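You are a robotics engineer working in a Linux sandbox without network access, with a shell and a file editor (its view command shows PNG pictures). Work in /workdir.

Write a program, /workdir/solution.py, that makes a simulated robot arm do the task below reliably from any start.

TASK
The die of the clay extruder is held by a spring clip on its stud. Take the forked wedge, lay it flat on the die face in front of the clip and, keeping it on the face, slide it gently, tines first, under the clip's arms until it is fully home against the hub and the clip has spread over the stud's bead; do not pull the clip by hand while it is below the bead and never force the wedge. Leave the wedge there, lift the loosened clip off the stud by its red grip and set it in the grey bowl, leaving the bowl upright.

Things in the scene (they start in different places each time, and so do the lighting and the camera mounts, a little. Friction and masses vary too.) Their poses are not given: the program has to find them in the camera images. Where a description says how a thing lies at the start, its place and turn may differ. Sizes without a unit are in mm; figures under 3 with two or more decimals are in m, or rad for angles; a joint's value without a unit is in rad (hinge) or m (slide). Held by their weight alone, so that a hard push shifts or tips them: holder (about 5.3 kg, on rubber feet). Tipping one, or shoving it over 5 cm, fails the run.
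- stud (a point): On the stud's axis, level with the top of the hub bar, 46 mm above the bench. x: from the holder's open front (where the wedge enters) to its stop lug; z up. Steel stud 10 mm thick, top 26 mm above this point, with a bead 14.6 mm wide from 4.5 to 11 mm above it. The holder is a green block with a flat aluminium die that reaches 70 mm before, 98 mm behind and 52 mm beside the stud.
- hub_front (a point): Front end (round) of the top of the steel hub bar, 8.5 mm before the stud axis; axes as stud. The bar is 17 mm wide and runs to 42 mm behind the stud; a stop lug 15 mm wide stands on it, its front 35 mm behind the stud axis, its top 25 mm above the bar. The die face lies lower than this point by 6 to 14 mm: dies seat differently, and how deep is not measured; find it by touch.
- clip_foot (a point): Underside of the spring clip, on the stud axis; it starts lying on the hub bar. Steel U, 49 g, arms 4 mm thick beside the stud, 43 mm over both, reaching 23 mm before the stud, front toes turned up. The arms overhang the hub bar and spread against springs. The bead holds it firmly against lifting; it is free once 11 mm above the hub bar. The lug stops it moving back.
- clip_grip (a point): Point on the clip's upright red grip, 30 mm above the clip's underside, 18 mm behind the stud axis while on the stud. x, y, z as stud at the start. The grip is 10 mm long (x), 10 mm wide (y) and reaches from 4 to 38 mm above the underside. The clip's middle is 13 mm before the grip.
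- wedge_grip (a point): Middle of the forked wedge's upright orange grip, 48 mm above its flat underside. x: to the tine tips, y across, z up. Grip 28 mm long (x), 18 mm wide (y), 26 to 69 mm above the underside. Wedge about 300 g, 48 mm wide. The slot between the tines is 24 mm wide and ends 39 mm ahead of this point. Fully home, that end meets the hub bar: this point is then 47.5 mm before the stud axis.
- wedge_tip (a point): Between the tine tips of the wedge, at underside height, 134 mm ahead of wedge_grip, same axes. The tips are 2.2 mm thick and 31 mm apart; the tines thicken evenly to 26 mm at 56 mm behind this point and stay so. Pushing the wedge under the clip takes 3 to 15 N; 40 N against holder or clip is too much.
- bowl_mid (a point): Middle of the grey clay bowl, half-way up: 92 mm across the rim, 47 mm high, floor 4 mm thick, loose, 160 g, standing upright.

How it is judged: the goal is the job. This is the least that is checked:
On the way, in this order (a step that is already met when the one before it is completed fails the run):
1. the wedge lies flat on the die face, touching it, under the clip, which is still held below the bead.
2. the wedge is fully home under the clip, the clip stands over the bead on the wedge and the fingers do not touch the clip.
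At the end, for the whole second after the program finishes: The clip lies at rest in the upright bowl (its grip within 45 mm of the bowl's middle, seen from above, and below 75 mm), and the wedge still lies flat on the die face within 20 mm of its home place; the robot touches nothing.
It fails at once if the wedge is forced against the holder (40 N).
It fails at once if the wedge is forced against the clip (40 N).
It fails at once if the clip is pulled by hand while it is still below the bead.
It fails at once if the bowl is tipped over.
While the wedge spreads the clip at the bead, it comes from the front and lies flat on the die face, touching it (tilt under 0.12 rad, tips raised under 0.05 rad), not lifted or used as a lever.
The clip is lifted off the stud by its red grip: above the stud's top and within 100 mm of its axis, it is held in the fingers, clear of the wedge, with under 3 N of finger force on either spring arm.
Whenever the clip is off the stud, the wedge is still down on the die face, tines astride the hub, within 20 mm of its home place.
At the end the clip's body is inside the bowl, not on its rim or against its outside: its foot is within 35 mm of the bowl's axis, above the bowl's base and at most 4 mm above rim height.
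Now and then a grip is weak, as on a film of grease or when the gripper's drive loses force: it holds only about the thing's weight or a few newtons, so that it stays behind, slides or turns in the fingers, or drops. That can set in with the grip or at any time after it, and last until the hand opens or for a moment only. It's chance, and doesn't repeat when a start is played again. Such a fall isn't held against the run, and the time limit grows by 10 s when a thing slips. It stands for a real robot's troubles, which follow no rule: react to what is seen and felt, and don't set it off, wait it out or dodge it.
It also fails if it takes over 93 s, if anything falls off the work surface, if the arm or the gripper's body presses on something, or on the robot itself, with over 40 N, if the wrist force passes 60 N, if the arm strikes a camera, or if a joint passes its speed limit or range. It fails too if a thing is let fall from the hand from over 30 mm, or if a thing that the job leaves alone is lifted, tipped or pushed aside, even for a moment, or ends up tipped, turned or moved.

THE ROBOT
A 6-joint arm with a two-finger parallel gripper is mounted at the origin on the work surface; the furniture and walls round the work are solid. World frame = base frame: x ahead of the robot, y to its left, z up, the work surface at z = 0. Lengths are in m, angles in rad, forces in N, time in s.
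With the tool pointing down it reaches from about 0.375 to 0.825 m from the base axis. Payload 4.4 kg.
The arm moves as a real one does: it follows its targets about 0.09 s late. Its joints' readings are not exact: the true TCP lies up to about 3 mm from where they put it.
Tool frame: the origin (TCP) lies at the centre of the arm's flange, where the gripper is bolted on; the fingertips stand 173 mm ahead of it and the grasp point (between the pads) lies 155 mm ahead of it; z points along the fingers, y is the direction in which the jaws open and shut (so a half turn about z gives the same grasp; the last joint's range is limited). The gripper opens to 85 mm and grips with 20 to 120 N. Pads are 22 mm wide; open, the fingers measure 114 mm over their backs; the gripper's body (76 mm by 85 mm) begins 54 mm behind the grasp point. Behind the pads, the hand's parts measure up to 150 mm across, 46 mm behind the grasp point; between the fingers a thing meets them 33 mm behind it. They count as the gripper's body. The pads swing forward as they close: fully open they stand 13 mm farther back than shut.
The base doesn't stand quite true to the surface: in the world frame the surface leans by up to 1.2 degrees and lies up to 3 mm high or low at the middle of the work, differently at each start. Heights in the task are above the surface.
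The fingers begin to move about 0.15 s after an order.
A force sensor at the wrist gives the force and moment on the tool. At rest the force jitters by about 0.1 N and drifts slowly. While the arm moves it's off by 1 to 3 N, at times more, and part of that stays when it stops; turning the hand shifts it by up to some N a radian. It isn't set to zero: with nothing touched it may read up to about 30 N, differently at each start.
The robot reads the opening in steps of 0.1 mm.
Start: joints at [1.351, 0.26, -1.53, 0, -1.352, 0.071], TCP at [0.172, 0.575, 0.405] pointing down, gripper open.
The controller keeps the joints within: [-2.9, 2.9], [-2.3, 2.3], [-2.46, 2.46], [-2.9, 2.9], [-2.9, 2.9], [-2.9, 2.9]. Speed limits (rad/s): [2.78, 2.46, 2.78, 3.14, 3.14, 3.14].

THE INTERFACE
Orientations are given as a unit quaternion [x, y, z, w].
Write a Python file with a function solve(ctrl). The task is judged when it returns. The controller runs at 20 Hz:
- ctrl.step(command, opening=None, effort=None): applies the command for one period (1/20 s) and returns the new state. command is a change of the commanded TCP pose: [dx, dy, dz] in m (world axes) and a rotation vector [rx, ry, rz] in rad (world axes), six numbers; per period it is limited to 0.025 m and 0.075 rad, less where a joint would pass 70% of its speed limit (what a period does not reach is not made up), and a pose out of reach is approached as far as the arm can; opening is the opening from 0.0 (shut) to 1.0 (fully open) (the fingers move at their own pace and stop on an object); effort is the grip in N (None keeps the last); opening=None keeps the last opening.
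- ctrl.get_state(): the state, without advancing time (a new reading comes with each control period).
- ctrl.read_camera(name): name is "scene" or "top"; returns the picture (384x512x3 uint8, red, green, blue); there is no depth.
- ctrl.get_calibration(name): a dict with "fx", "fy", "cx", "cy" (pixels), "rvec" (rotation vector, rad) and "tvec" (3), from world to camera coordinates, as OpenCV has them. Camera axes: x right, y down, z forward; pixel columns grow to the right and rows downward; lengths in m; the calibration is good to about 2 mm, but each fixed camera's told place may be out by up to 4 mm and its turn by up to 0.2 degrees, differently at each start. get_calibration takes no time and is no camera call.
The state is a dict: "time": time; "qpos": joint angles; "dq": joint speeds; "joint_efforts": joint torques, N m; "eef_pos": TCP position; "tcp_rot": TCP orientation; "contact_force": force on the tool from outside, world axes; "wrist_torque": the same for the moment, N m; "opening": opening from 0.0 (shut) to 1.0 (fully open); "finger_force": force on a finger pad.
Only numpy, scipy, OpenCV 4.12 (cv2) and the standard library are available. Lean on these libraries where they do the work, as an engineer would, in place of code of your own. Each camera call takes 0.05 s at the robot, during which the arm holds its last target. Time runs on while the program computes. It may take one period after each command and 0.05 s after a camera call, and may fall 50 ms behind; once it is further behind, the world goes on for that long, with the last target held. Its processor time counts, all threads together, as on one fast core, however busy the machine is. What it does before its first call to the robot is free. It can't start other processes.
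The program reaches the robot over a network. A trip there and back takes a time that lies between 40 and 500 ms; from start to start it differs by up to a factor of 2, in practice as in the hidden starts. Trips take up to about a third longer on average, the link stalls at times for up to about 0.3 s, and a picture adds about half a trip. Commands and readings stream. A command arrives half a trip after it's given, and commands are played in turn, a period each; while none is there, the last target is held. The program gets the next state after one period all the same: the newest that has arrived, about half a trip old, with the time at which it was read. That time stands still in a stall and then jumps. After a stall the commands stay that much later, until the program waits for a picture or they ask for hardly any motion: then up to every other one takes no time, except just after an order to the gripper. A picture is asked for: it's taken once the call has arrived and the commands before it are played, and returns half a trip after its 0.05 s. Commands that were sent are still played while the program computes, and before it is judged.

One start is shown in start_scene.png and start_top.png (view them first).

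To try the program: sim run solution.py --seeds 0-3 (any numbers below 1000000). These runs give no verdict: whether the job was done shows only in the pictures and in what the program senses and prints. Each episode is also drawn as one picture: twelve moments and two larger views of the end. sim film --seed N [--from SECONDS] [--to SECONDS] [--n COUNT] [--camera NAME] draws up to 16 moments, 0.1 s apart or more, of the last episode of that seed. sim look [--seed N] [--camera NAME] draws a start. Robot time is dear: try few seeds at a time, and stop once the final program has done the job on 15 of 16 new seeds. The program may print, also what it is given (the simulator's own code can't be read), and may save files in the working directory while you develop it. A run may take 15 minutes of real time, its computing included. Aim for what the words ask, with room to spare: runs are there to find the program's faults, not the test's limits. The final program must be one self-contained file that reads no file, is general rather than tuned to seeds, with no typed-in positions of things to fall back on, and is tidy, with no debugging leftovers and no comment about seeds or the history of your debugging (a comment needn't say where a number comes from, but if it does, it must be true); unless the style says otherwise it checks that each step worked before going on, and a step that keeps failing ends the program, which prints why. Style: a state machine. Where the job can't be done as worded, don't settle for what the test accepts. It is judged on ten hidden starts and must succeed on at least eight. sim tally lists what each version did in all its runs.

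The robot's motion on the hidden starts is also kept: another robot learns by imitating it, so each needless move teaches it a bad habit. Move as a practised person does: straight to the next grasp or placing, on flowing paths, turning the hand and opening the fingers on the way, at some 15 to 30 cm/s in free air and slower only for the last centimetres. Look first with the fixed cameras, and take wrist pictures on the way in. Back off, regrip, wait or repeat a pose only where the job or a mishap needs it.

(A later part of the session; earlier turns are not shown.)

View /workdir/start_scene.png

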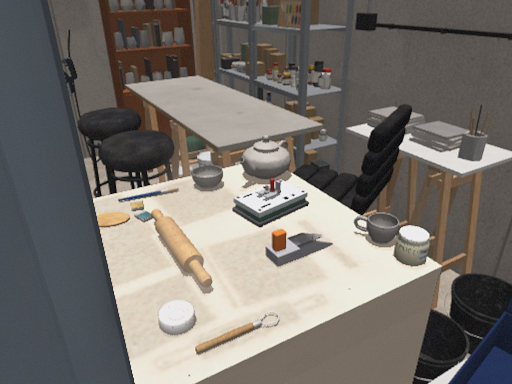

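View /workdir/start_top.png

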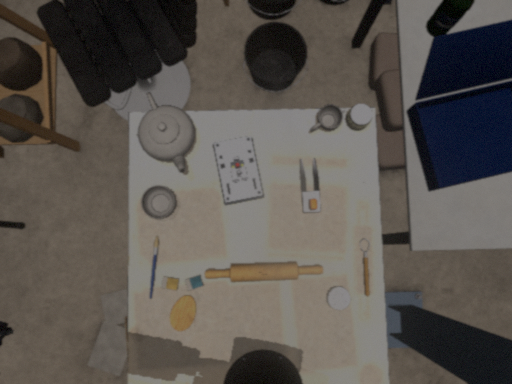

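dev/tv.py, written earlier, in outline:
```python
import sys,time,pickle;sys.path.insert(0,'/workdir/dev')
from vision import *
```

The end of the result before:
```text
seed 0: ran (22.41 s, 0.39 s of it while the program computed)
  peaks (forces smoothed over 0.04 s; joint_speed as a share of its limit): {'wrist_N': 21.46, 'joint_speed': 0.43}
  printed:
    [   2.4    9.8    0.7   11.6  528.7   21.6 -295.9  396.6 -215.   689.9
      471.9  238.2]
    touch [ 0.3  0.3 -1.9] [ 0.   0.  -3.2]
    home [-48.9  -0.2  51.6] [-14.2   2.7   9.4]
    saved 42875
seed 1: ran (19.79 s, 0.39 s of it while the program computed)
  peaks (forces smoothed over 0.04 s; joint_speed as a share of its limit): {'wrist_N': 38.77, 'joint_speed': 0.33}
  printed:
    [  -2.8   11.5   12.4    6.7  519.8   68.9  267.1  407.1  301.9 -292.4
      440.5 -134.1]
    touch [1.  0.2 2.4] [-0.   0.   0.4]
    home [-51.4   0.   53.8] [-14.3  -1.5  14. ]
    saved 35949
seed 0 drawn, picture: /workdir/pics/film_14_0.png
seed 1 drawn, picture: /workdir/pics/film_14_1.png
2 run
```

```bash
cd /workdir; cat > dev/plot.py <<'E'
import sys,pickle,cv2,numpy as np
from scipy.spatial.transform import Rotation as Rot
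def panel(t,ys,names,tags,W=1800,H=210):
    im=np.full((H,W,3),255,np.uint8);lo,hi=np.min(ys),np.max(ys);hi+=1e-9
    X=lambda v:(60+(v-t[0])/(t[-1]-t[0])*(W-70));Y=lambda v:(H-8-(v-lo)/(hi-lo)*(H-16))
    st=10**np.floor(np.log10((hi-lo)/2));st*=1 if (hi-lo)/st<9 else 2
    for v in np.arange(np.ceil(lo/st)*st,hi,st):cv2.line(im,(60,int(Y(v))),(W,int(Y(v))),(225,)*3);cv2.putText(im,'%.3g'%round(v,6),(2,int(Y(v))+4),0,.4,(0,0,0))
    for v in range(int(t[0])+1,int(t[-1])+1):cv2.line(im,(int(X(v)),0),(int(X(v)),H),(235,)*3);cv2.putText(im,str(v),(int(X(v)),H-2),0,.35,(0,0,0))
    for tt,n in tags:cv2.line(im,(int(X(tt)),0),(int(X(tt)),H),(150,)*3);cv2.putText(im,n,(int(X(tt)),28),0,.4,(0,0,0))
    for k,y in enumerate(ys):cv2.polylines(im,[np.c_[X(t),Y(y)].astype(np.int32)],False,[(0,0,220),(0,150,0),(220,0,0),(0,0,0)][k],1,cv2.LINE_AA)
    cv2.putText(im,names,(64,12),0,.45,(0,0,0));return im
d=pickle.load(open(f'/workdir/runs/{sys.argv[1]}.pkl','rb'));L=d['log']
g=lambda k:np.array([s[k] for s in L]);t=g('time');R=Rot.from_quat(g('tcp_rot')).as_matrix()@np.diag([1,-1,-1.])
F=np.einsum('nji,nj->ni',R,g('contact_force'));M=np.einsum('nji,nj->ni',R,g('wrist_torque'));P=g('eef_pos')
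m=(t>=float(sys.argv[2]))&(t<=float(sys.argv[3])) if len(sys.argv)>3 else t>-1
i0=np.argmax(m);tags=[(t[i],L[i]['tag']) for i in range(1,len(L)) if L[i]['tag']!=L[i-1]['tag'] and m[i]]
E=P-P[0]-g('sum')
rows=[((F-F[i0])[m].T,'F hand'),((M-M[i0])[m].T,'M hand'),(np.c_[g('opening')*85,g('finger_force')][m].T,'gap, finger'),(np.c_[P[:,2]*1e3-155,(g('sum')[:,2]+P[0,2])*1e3-155][m].T,'z, cmd z'),(np.c_[g('cmd')[:,:3]*20e3,np.linalg.norm(g('cmd')[:,:3],axis=1)*20e3][m].T,'v cmd'),(np.clip(E[m].T*1e3,-4,4),'err')]
cv2.imwrite(sys.argv[4] if len(sys.argv)>4 else '/tmp/p.png',np.vstack([panel(t[m],y,n,tags) for y,n in rows]))
E
python3 dev/plot.py 42875 0 99 /tmp/p.png; python3 dev/plot.py 35949 0 99 /tmp/q.png
```

View /workdir/pics/film_14_0.png

View /tmp/p.png

View /tmp/q.png

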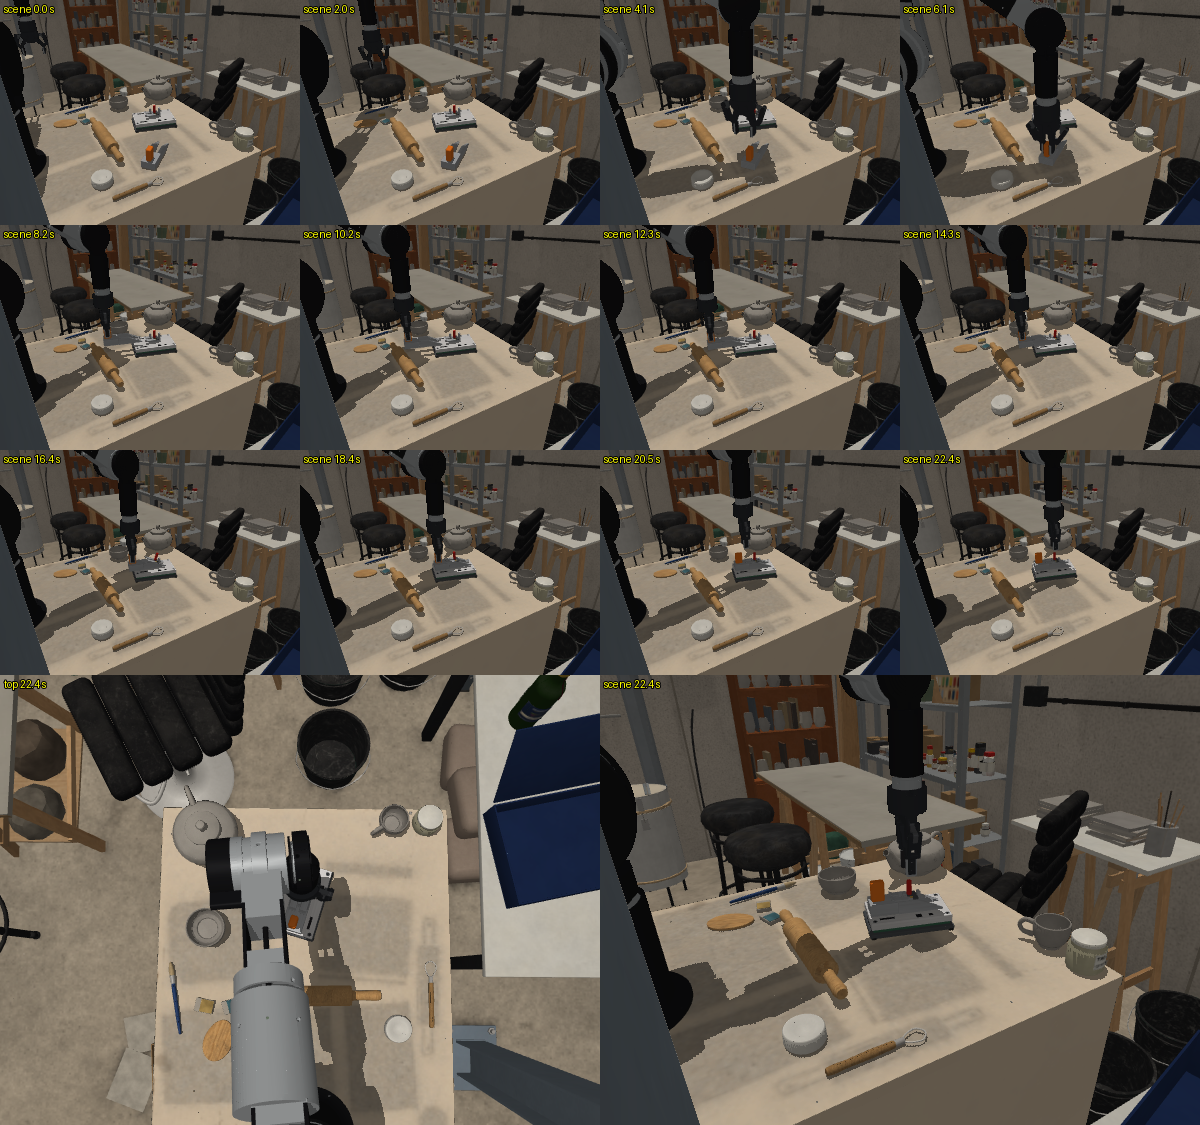

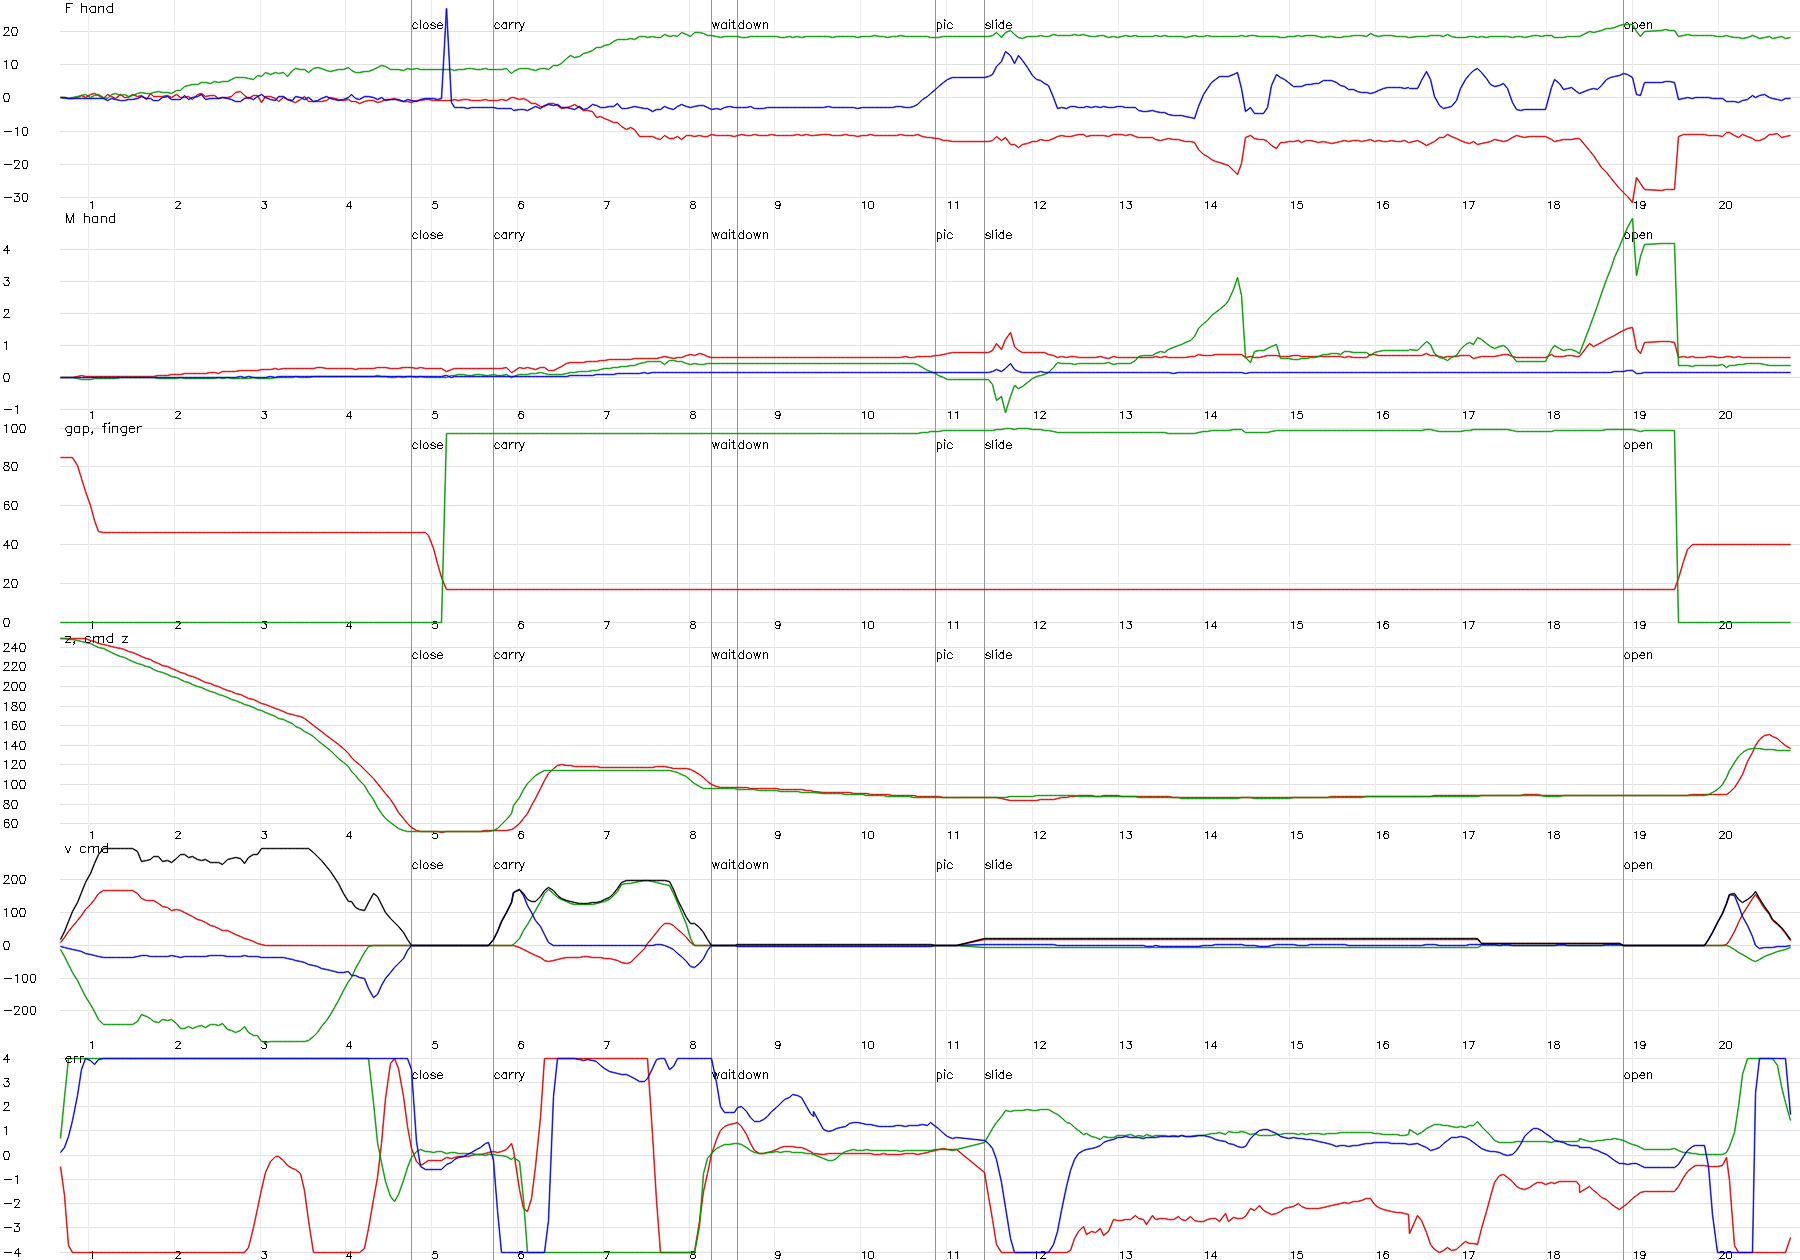

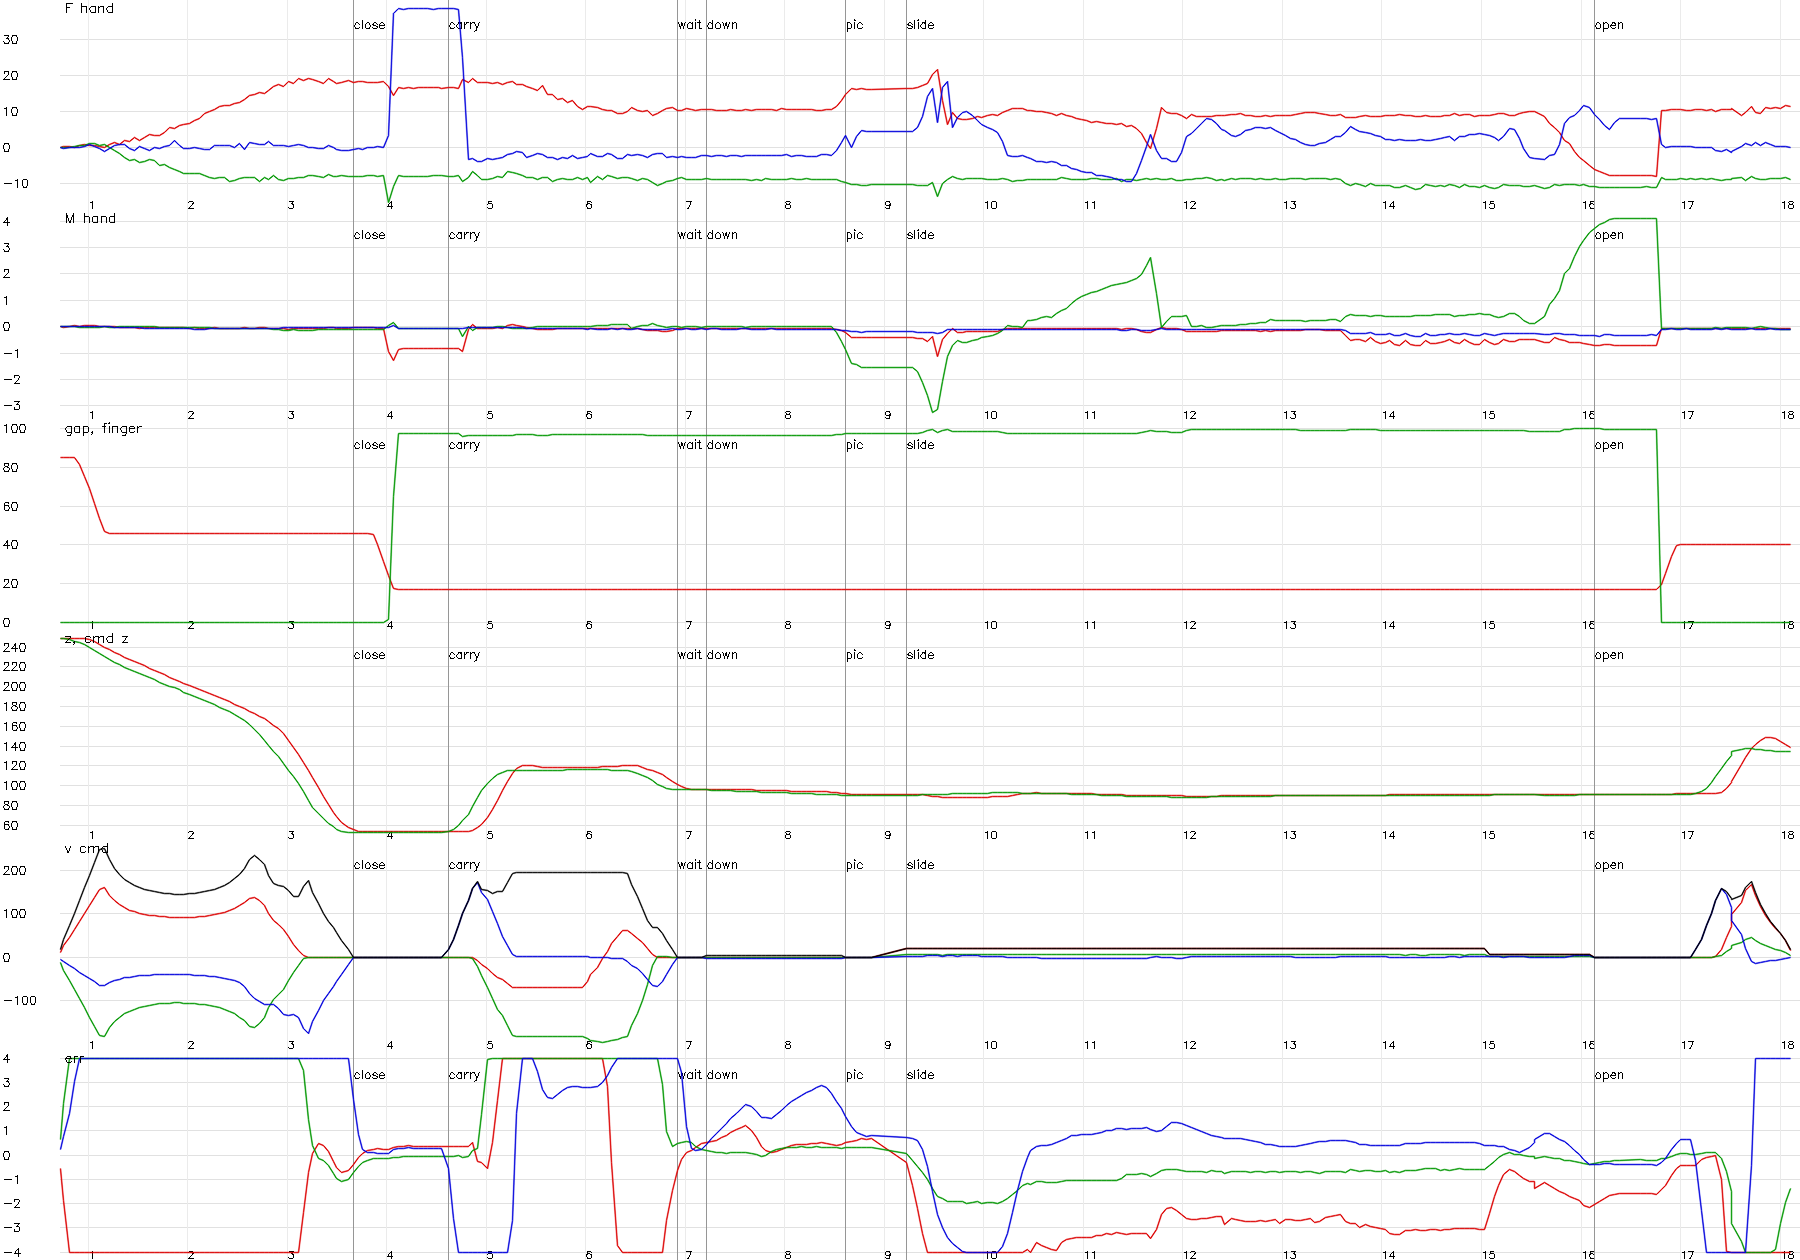

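```bash
cd /workdir; cat > dev/plot.py <<'E'
import sys,pickle,cv2,numpy as np
from scipy.spatial.transform import Rotation as Rot
def panel(t,ys,names,tags,W=1800,H=190):
    im=np.full((H,W,3),255,np.uint8);lo,hi=np.min(ys),np.max(ys);hi+=1e-9
    X=lambda v:(60+(v-t[0])/(t[-1]-t[0])*(W-70));Y=lambda v:(H-8-(v-lo)/(hi-lo)*(H-16))
    st=10**np.floor(np.log10((hi-lo)/2));st*=1 if (hi-lo)/st<9 else 2
    for v in np.arange(np.ceil(lo/st)*st,hi,st):cv2.line(im,(60,int(Y(v))),(W,int(Y(v))),(225,)*3);cv2.putText(im,'%.3g'%round(v,6),(2,int(Y(v))+4),0,.4,(0,0,0))
    for v in range(int(t[0])+1,int(t[-1])+1):cv2.line(im,(int(X(v)),0),(int(X(v)),H),(235,)*3);cv2.putText(im,str(v),(int(X(v)),H-2),0,.35,(0,0,0))
    for tt,n in tags:cv2.line(im,(int(X(tt)),0),(int(X(tt)),H),(150,)*3);cv2.putText(im,n,(int(X(tt)),28),0,.4,(0,0,0))
    for k,y in enumerate(ys):cv2.polylines(im,[np.c_[X(t),Y(y)].astype(np.int32)],False,[(0,0,220),(0,150,0),(220,0,0),(0,0,0),(200,0,200),(0,170,220)][k],1,cv2.LINE_AA)
    cv2.putText(im,names,(64,12),0,.45,(0,0,0));return im
d=pickle.load(open(f'/workdir/runs/{sys.argv[1]}.pkl','rb'));L=d['log']
g=lambda k:np.array([s[k] for s in L]);t=g('time');R0=Rot.from_quat(g('tcp_rot'));R=R0.as_matrix()@np.diag([1,-1,-1.])
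m=(t>=float(sys.argv[2]))&(t<=float(sys.argv[3]))
i0=np.argmax(m);tags=[(t[i],L[i]['tag']) for i in range(1,len(L)) if L[i]['tag']!=L[i-1]['tag'] and m[i]]
F=np.einsum('nji,nj->ni',R,g('contact_force')-g('contact_force')[i0]);M=np.einsum('nji,nj->ni',R,g('wrist_torque')-g('wrist_torque')[i0]);P=g('eef_pos')
M=M+np.cross([0,0,.155],F)
RC=[];r=R0[0]
for c in g('cmd'):r=Rot.from_rotvec(c[3:])*r;RC.append(r.as_quat())
RC=Rot.from_quat(RC);C=P[0]+g('sum')+RC.apply([0,0,.155]);H=P+R0.apply([0,0,.155])
E=np.einsum('nji,nj->ni',R,H-C);A=np.einsum('nji,nj->ni',R,(R0*RC.inv()).as_rotvec())
rows=[(F[m].T,'F hand'),(M[m].T,'M about grasp'),(np.c_[g('opening')*85,g('finger_force')][m].T,'gap, finger'),(np.c_[H[:,2]*1e3,C[:,2]*1e3][m].T,'z, cmd z'),(np.clip(g('dq')[m].T,-.1,.1),'dq'),(np.clip(E[m].T*1e3,-6,6),'err'),(np.clip(A[m].T*1e3,-30,30),'ang err')]
cv2.imwrite(sys.argv[4] if len(sys.argv)>4 else '/tmp/p.png',np.vstack([panel(t[m],y,n,tags) for y,n in rows]))
E
python3 dev/plot.py 42875 8 20 /tmp/p.png; python3 dev/plot.py 35949 6.8 17 /tmp/q.png; python3 -c "
import pickle,numpy as np
np.set_printoptions(precision=3,suppress=True,linewidth=200)
for k in ('42875','35949'):
  L=pickle.load(open(f'runs/{k}.pkl','rb'))['log']
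  for s in L[::25]:print(s['tag'],round(s['time'],2),s['qpos'],s['eef_pos'],s['joint_efforts'].round(1))
"
```

View /tmp/p.png

View /tmp/q.png

```text
reach 0.67 [ 1.351  0.261 -1.53   0.    -1.352  0.071] [0.172 0.575 0.404] [  0.1 -57.3  51.8  -1.3  -0.1   0. ]
reach 1.92 [ 0.949 -0.029 -1.904  0.    -1.263 -0.185] [0.315 0.365 0.375] [-36.4 -79.6  -2.3   1.8   6.5  -0.7]
reach 3.17 [ 0.23  -0.218 -2.162  0.005 -1.194 -0.558] [0.397 0.05  0.333] [-45.6 -34.4   7.7   5.    6.6  -0.8]
reach 4.42 [-0.41   0.049 -2.091  0.01  -1.002 -1.105] [ 0.397 -0.217  0.251] [-11.   19.7  17.3   5.2   7.9  -0.7]
close 5.67 [-0.41   0.127 -2.11   0.012 -0.909 -1.107] [ 0.397 -0.217  0.208] [ -4.2 -73.4   5.4   6.    6.4  -0.6]
carry 6.92 [-0.227 -0.157 -2.237  0.012 -1.052 -0.432] [ 0.372 -0.128  0.273] [ 28.4 -63.2   0.8   4.6  -6.5   0.9]
carry 8.17 [ 0.297 -0.208 -2.306  0.012 -1.04   0.585] [0.363 0.069 0.262] [ -8.3 -29.9  35.2   2.    6.8   0.6]
down 9.42 [ 0.298 -0.179 -2.312  0.012 -1.004  0.589] [0.364 0.069 0.249] [21.1 15.2  5.8 -8.4  6.6  0.7]
down 10.67 [ 0.3   -0.168 -2.315  0.011 -0.991  0.589] [0.364 0.07  0.243] [15.1 14.9  5.5 -6.5  6.5  0.7]
slide 12.19 [ 0.286 -0.134 -2.294  0.011 -0.987  0.573] [0.372 0.067 0.24 ] [-24.8  19.5  62.6  -5.8   3.1  -0.7]
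slide 13.44 [ 0.246 -0.066 -2.225  0.011 -0.981  0.536] [0.401 0.058 0.243] [-21.4   8.6  60.9  -2.9   6.9  -0.7]
slide 14.69 [ 0.215 -0.003 -2.164  0.011 -0.977  0.505] [0.425 0.051 0.242] [-21.4   6.3  60.5  -0.5   6.8  -0.7]
slide 15.94 [ 0.188  0.056 -2.102  0.011 -0.977  0.478] [0.45  0.044 0.243] [-21.6   1.7  58.8   2.9  -7.1  -0.8]
slide 17.19 [ 0.165  0.111 -2.041  0.012 -0.987  0.455] [0.472 0.037 0.244] [-21.7  -1.5  56.9   4.8  -5.4  -0.7]
slide 18.38 [ 0.156  0.134 -2.016  0.012 -0.99   0.445] [0.481 0.034 0.244] [-21.3  -6.   57.9   1.7  -5.7  -0.7]
open 19.83 [ 0.152  0.143 -2.005  0.012 -0.996  0.442] [0.484 0.033 0.244] [-21.  -21.8  55.9   0.1   5.7  -0.6]
reach 0.72 [ 1.351  0.26  -1.53   0.    -1.352  0.071] [0.172 0.575 0.404] [ -1.  -56.3  52.1  -1.4   0.   -0.1]
reach 1.96 [ 1.08   0.108 -1.795  0.004 -1.239  0.489] [0.285 0.444 0.359] [-26.8 -74.9   6.    5.1   6.7   0.9]
reach 3.22 [ 0.713  0.157 -1.929  0.017 -1.052  0.999] [0.409 0.301 0.27 ] [-3.9  1.7  1.5  5.3  7.2 -0.6]
close 4.47 [ 0.709  0.256 -1.956  0.02  -0.932  0.99 ] [0.41  0.299 0.209] [  0.4 -64.3   3.2   5.3   6.5  -0.7]
carry 5.72 [ 0.603 -0.05  -2.138  0.02  -1.048  0.587] [0.375 0.211 0.273] [-30.  -81.5  -3.    2.6  -6.4  -0.9]
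wait 6.96 [ 0.17  -0.224 -2.334  0.02  -1.04  -0.104] [0.357 0.021 0.254] [ 11.  -24.5  31.2  -7.4   6.1  -0.7]
down 8.22 [ 0.171 -0.215 -2.339  0.016 -1.023 -0.105] [0.357 0.021 0.249] [18.1  7.9  6.4 -7.7  6.6 -0.8]
slide 9.78 [ 0.172 -0.183 -2.328  0.014 -1.013 -0.105] [0.361 0.022 0.243] [20.5 19.4 57.  -5.5  2.2 -0. ]
slide 11.03 [ 0.178 -0.109 -2.254  0.015 -1.008 -0.097] [0.389 0.029 0.247] [20.5 10.9 65.5  3.1  8.4  0.7]
slide 12.28 [ 0.184 -0.035 -2.19   0.016 -0.995 -0.092] [0.414 0.036 0.245] [20.4  9.4 56.5  5.4  6.6  0.7]
slide 13.53 [ 0.189  0.029 -2.124  0.016 -0.995 -0.087] [0.438 0.043 0.245] [20.4  4.4 59.2  7.  -6.9  0.8]
slide 14.78 [ 0.193  0.092 -2.057  0.017 -1.002 -0.083] [0.462 0.049 0.246] [21.6 -0.3 59.1  1.9 -5.9  0.7]
slide 16.02 [ 0.194  0.124 -2.022  0.017 -1.009 -0.081] [0.474 0.052 0.246] [22.4 -5.7 62.9 -1.6 -1.1  0.7]
open 17.46 [ 0.195  0.12  -2.012  0.017 -1.028 -0.081] [0.475 0.053 0.252] [  20.8 -172.2   73.6   -4.7   -7.4    0.6]
```

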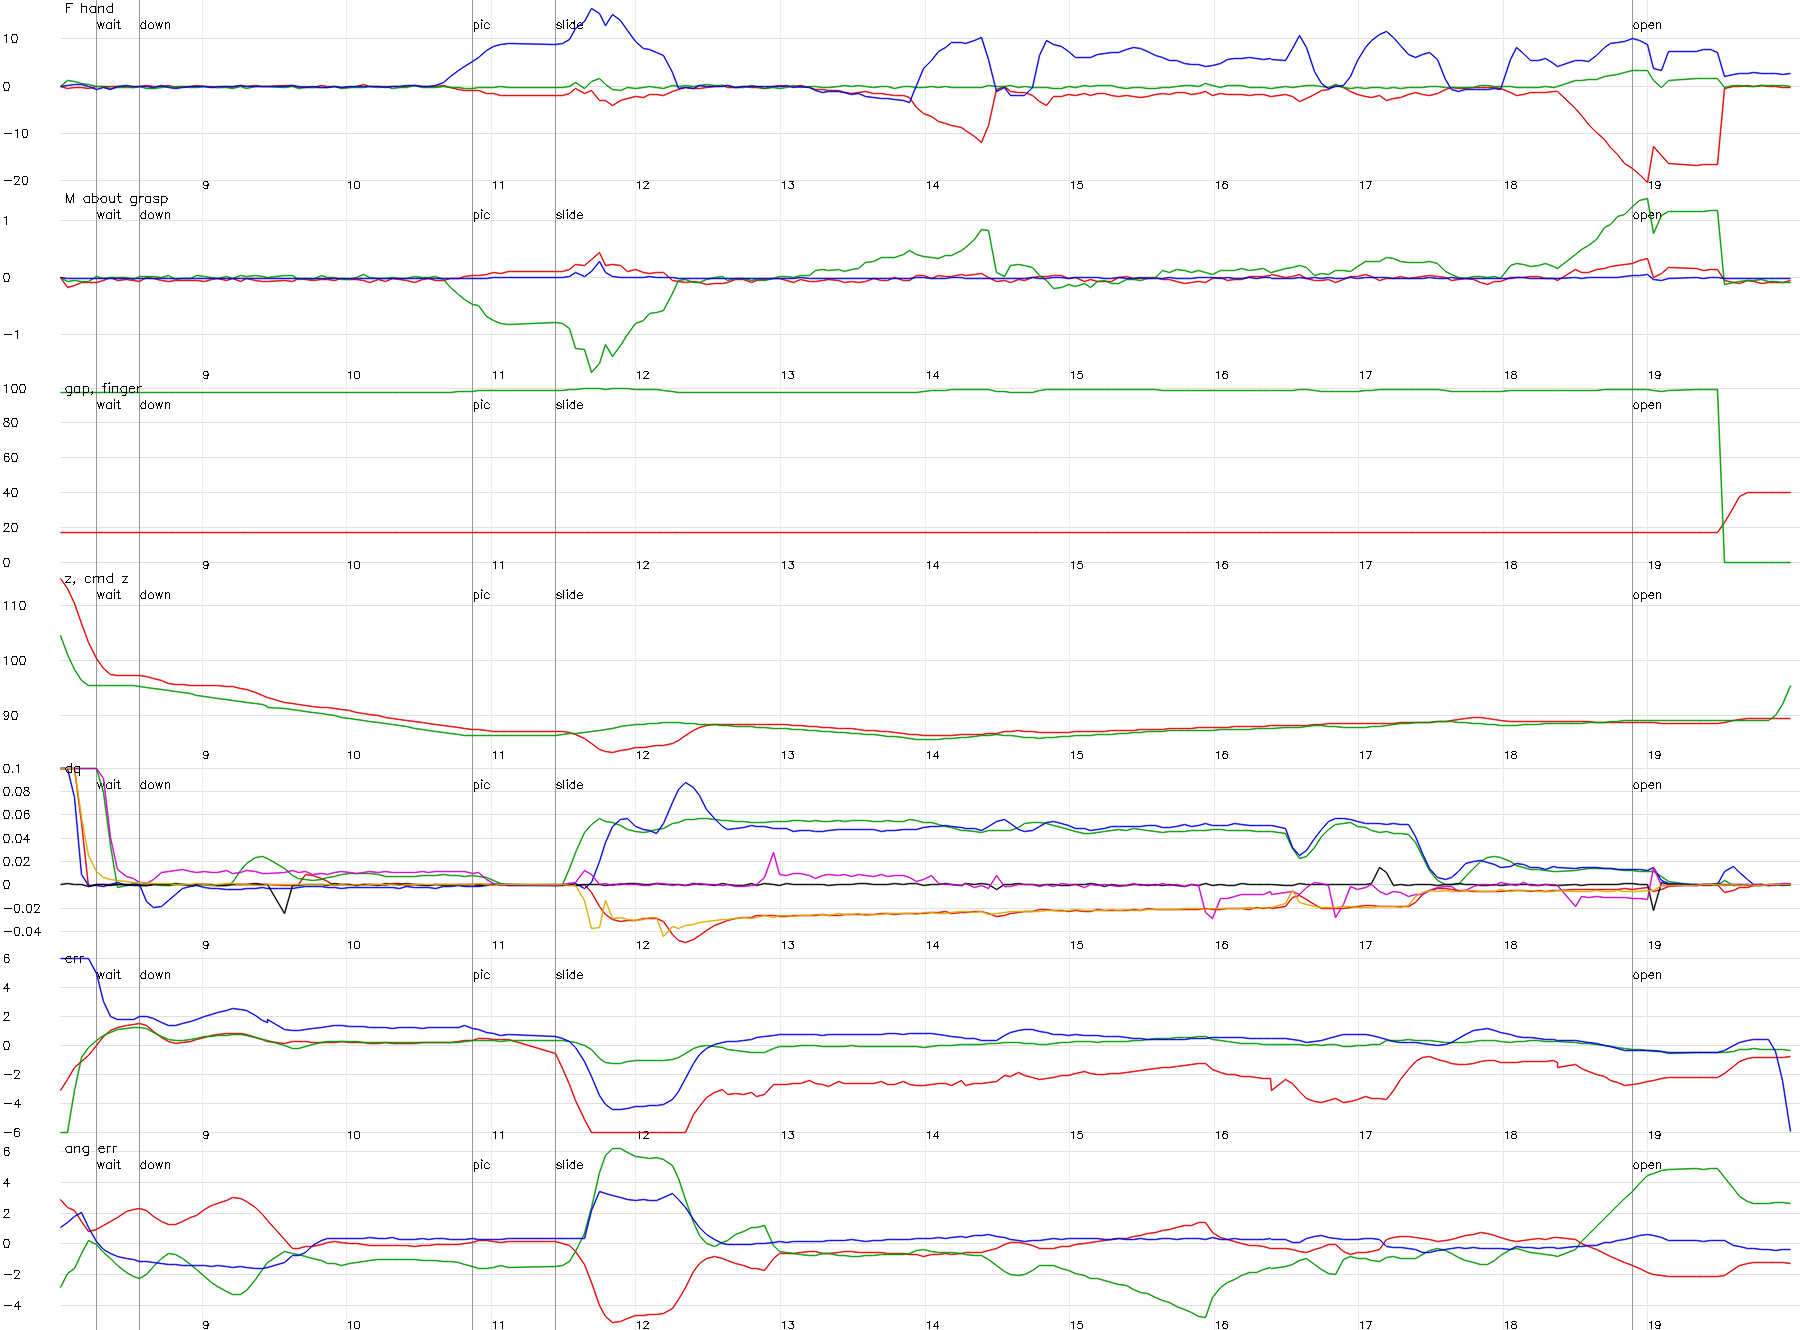

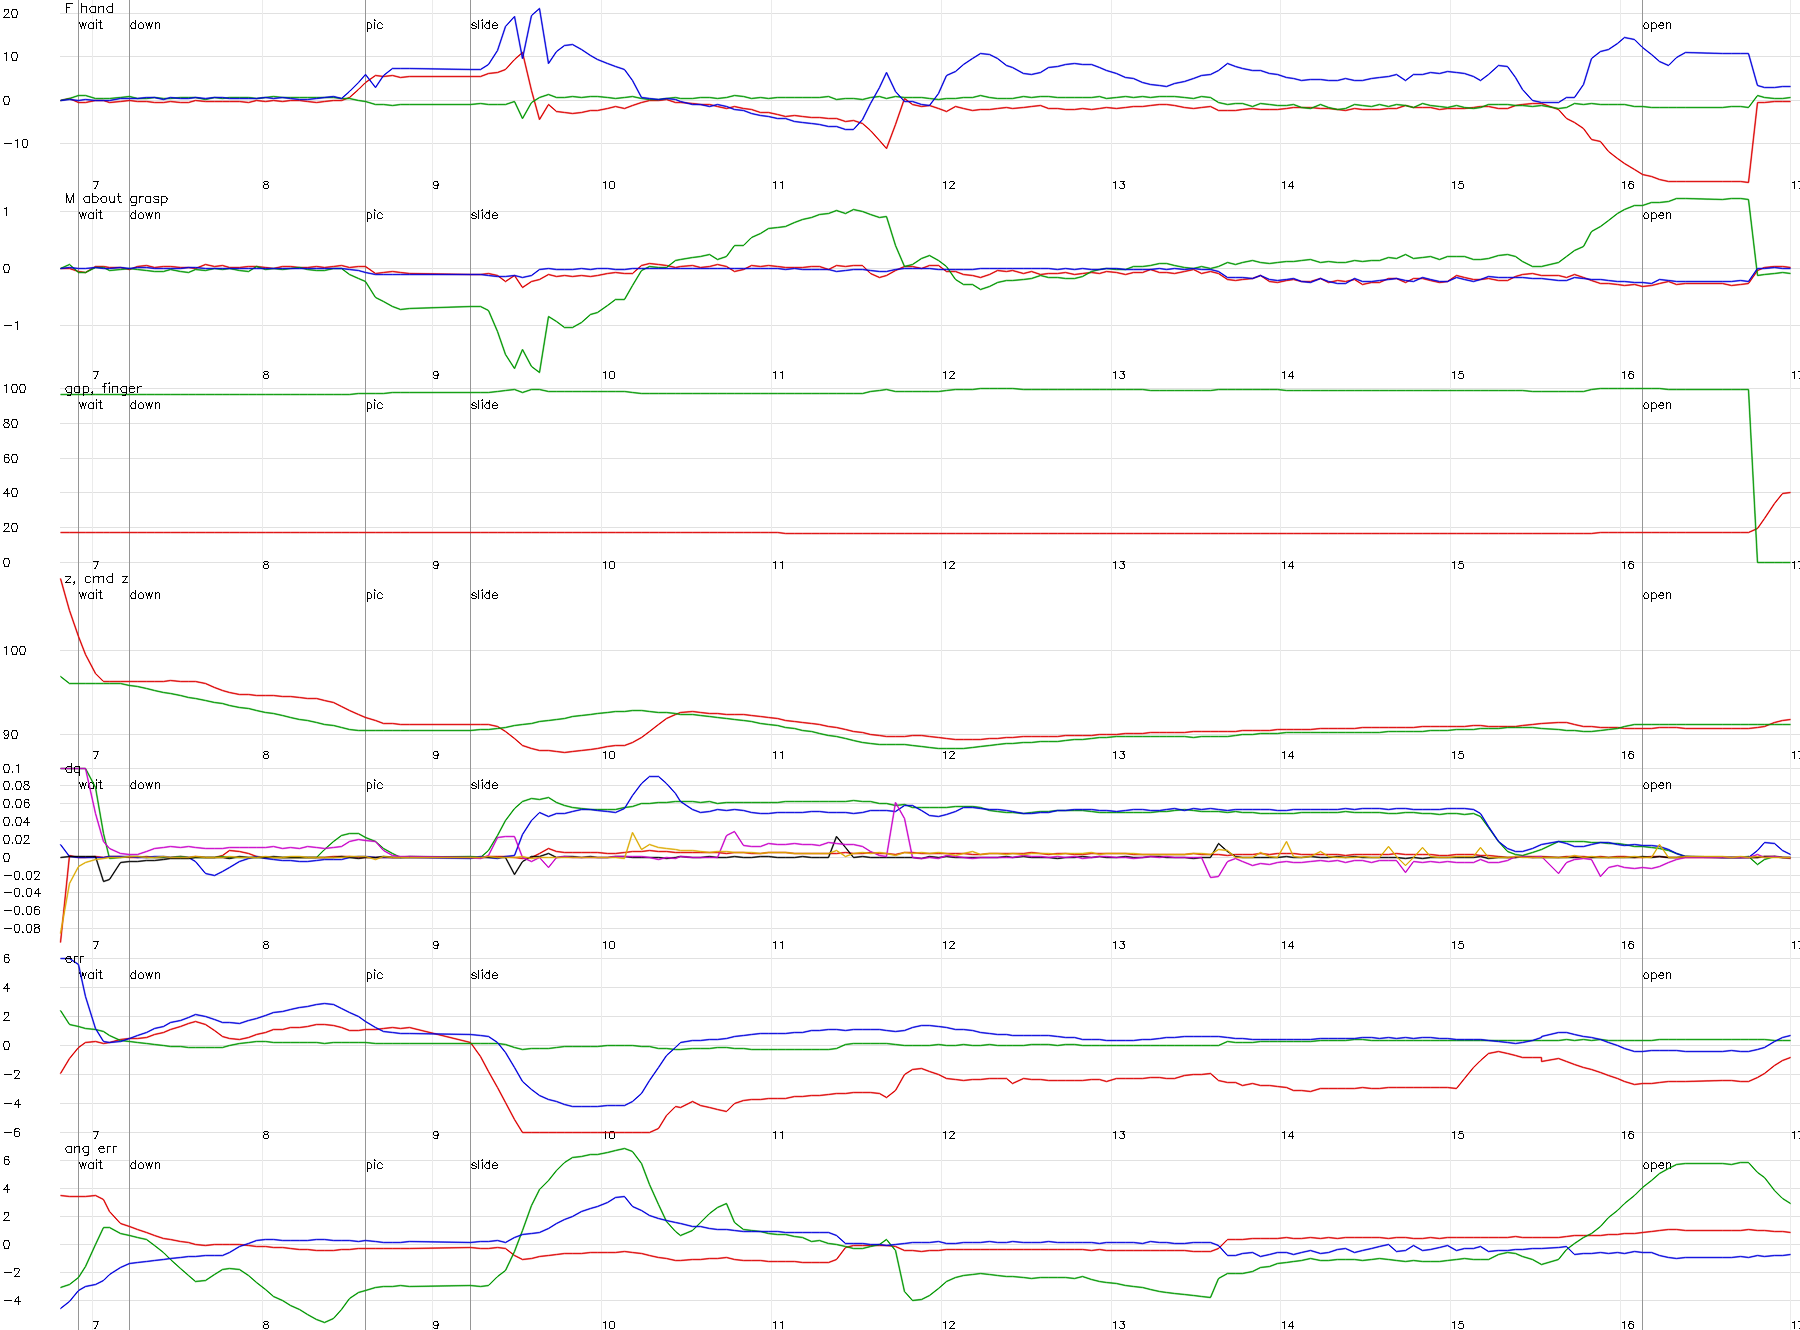

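```bash
cd /workdir; cat > /tmp/h.py <<'E'
import sys,pickle;sys.path.insert(0,'/workdir/dev')
from tv import *
rows=[]
for k in ('42875','35949'):
    d=pickle.load(open(f'runs/{k}.pkl','rb'));P=d['pics']
    top,sc=[View(p[3],d['cal'][p[0]]) for p in P[:2]];L=survey(top,sc)
    print('pin',top.at_height(np.array([265,268.]),.025))
    rows.append(np.hstack([draw(View(p[3],d['cal']['scene'],sc.mount),[],apply(L.die,np.array([-.05,0,.03])),62,50) for p in P[2:] if p[0]=='scene']))
cv2.imwrite('/tmp/a.png',np.vstack(rows))
for s in range(12):
    d=pickle.load(open(f'/workdir/data/s{s}.pkl','rb'))
    top,sc=[View(d[n][0],d[n+'_cal']) for n in('top','scene')];L=survey(top,sc)
    r,g,b=cv2.split(top.rgb);m=((r-b)>.45*r)&(r>90);m[:255]=0;m[290:]=0;m[:,:245]=0;m[:,285:]=0;v=np.nonzero(m)[0]
    print(s,L.stud[:3,3]*1e3,round(np.degrees(yaw_of(L.stud))),'wedge',apply(inv(L.stud),L.wedge[:3,3])*1e3,round(np.degrees(yaw_of(inv(L.stud)@L.wedge))),'bowl',apply(inv(L.stud),L.bowl[:3,3])*1e3,'r rear',np.linalg.norm(apply(L.stud,np.array([-.196,0,0]))[:2])*1e3,'pin',top.at_height(np.array([265,v.min()]),.025)[0]*1e3)
E
python3 /tmp/h.py
```

View /tmp/a.png

```text
pin [ 0.3 -0.   0. ]
pin [ 0.3 -0.   0. ]
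0 [528.7  21.1  48.5] -17 wedge [ -57.3 -264.8  -46. ] 56 bowl [-117.4  190.5  -46. ] r rear 350.05653043821354 pin 337.0763467062057
1 [520.4  68.4  43.2] 15 wedge [-47.  254.5 -46. ] -32 bowl [-130.1 -174.7  -46. ] r rear 331.76592808313023 pin 338.4811083195006
2 [599.   80.   46.1] -14 wedge [ -80.  -313.5  -46. ] 24 bowl [-178.   100.7  -46. ] r rear 428.2951203954045 pin 337.7464028481698
3 [ 554.7 -119.9   42.5] 3 wedge [-113.3 -145.5  -46. ] -13 bowl [-126.9  391.8  -46. ] r rear 381.95347618033554 pin 335.9544687598286
4 [632.6   0.8  44.7] -14 wedge [-272.6  103.4  -46. ] 5 bowl [-164.8 -142.   -46. ] r rear 445.56078654337307 pin 333.5712569448051
5 [614.  -48.   41.8] -7 wedge [-242.7  189.5  -46. ] 11 bowl [  -6.  -200.6  -46. ] r rear 420.27450260994306 pin 338.7902339357375
6 [588.6  61.2  47.8] -4 wedge [-232.6  158.8  -46. ] -16 bowl [ -24.6 -267.9  -46. ] r rear 400.37380981083703 pin 335.0316270931927
7 [535.8  59.3  45.3] -9 wedge [-142.4  213.   -46. ] 7 bowl [  -5.2 -338.   -46. ] r rear 354.2378348148456 pin 334.2663822422717
8 [517.1   7.4  44.6] 10 wedge [-52.9 261.6 -46. ] -10 bowl [-109.5 -167.2  -46. ] r rear 324.9920357746342 pin 340.93762369690495
9 [600.8   8.8  46.2] 9 wedge [-242.  -175.4  -46. ] -39 bowl [-34.1 139.2 -46. ] r rear 408.15379969861107 pin 335.63802630520865
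10 [556.7 -82.   46.6] -12 wedge [ -47.1 -178.3  -46. ] 0 bowl [-181.9  214.2  -46. ] r rear 367.32351337782234 pin 339.77918366421807
11 [596.2  -2.9  42.3] -16 wedge [-136.7 -194.6  -46. ] 42 bowl [-131.5  117.5  -46. ] r rear 411.0755640294081 pin 332.0135968059241
```

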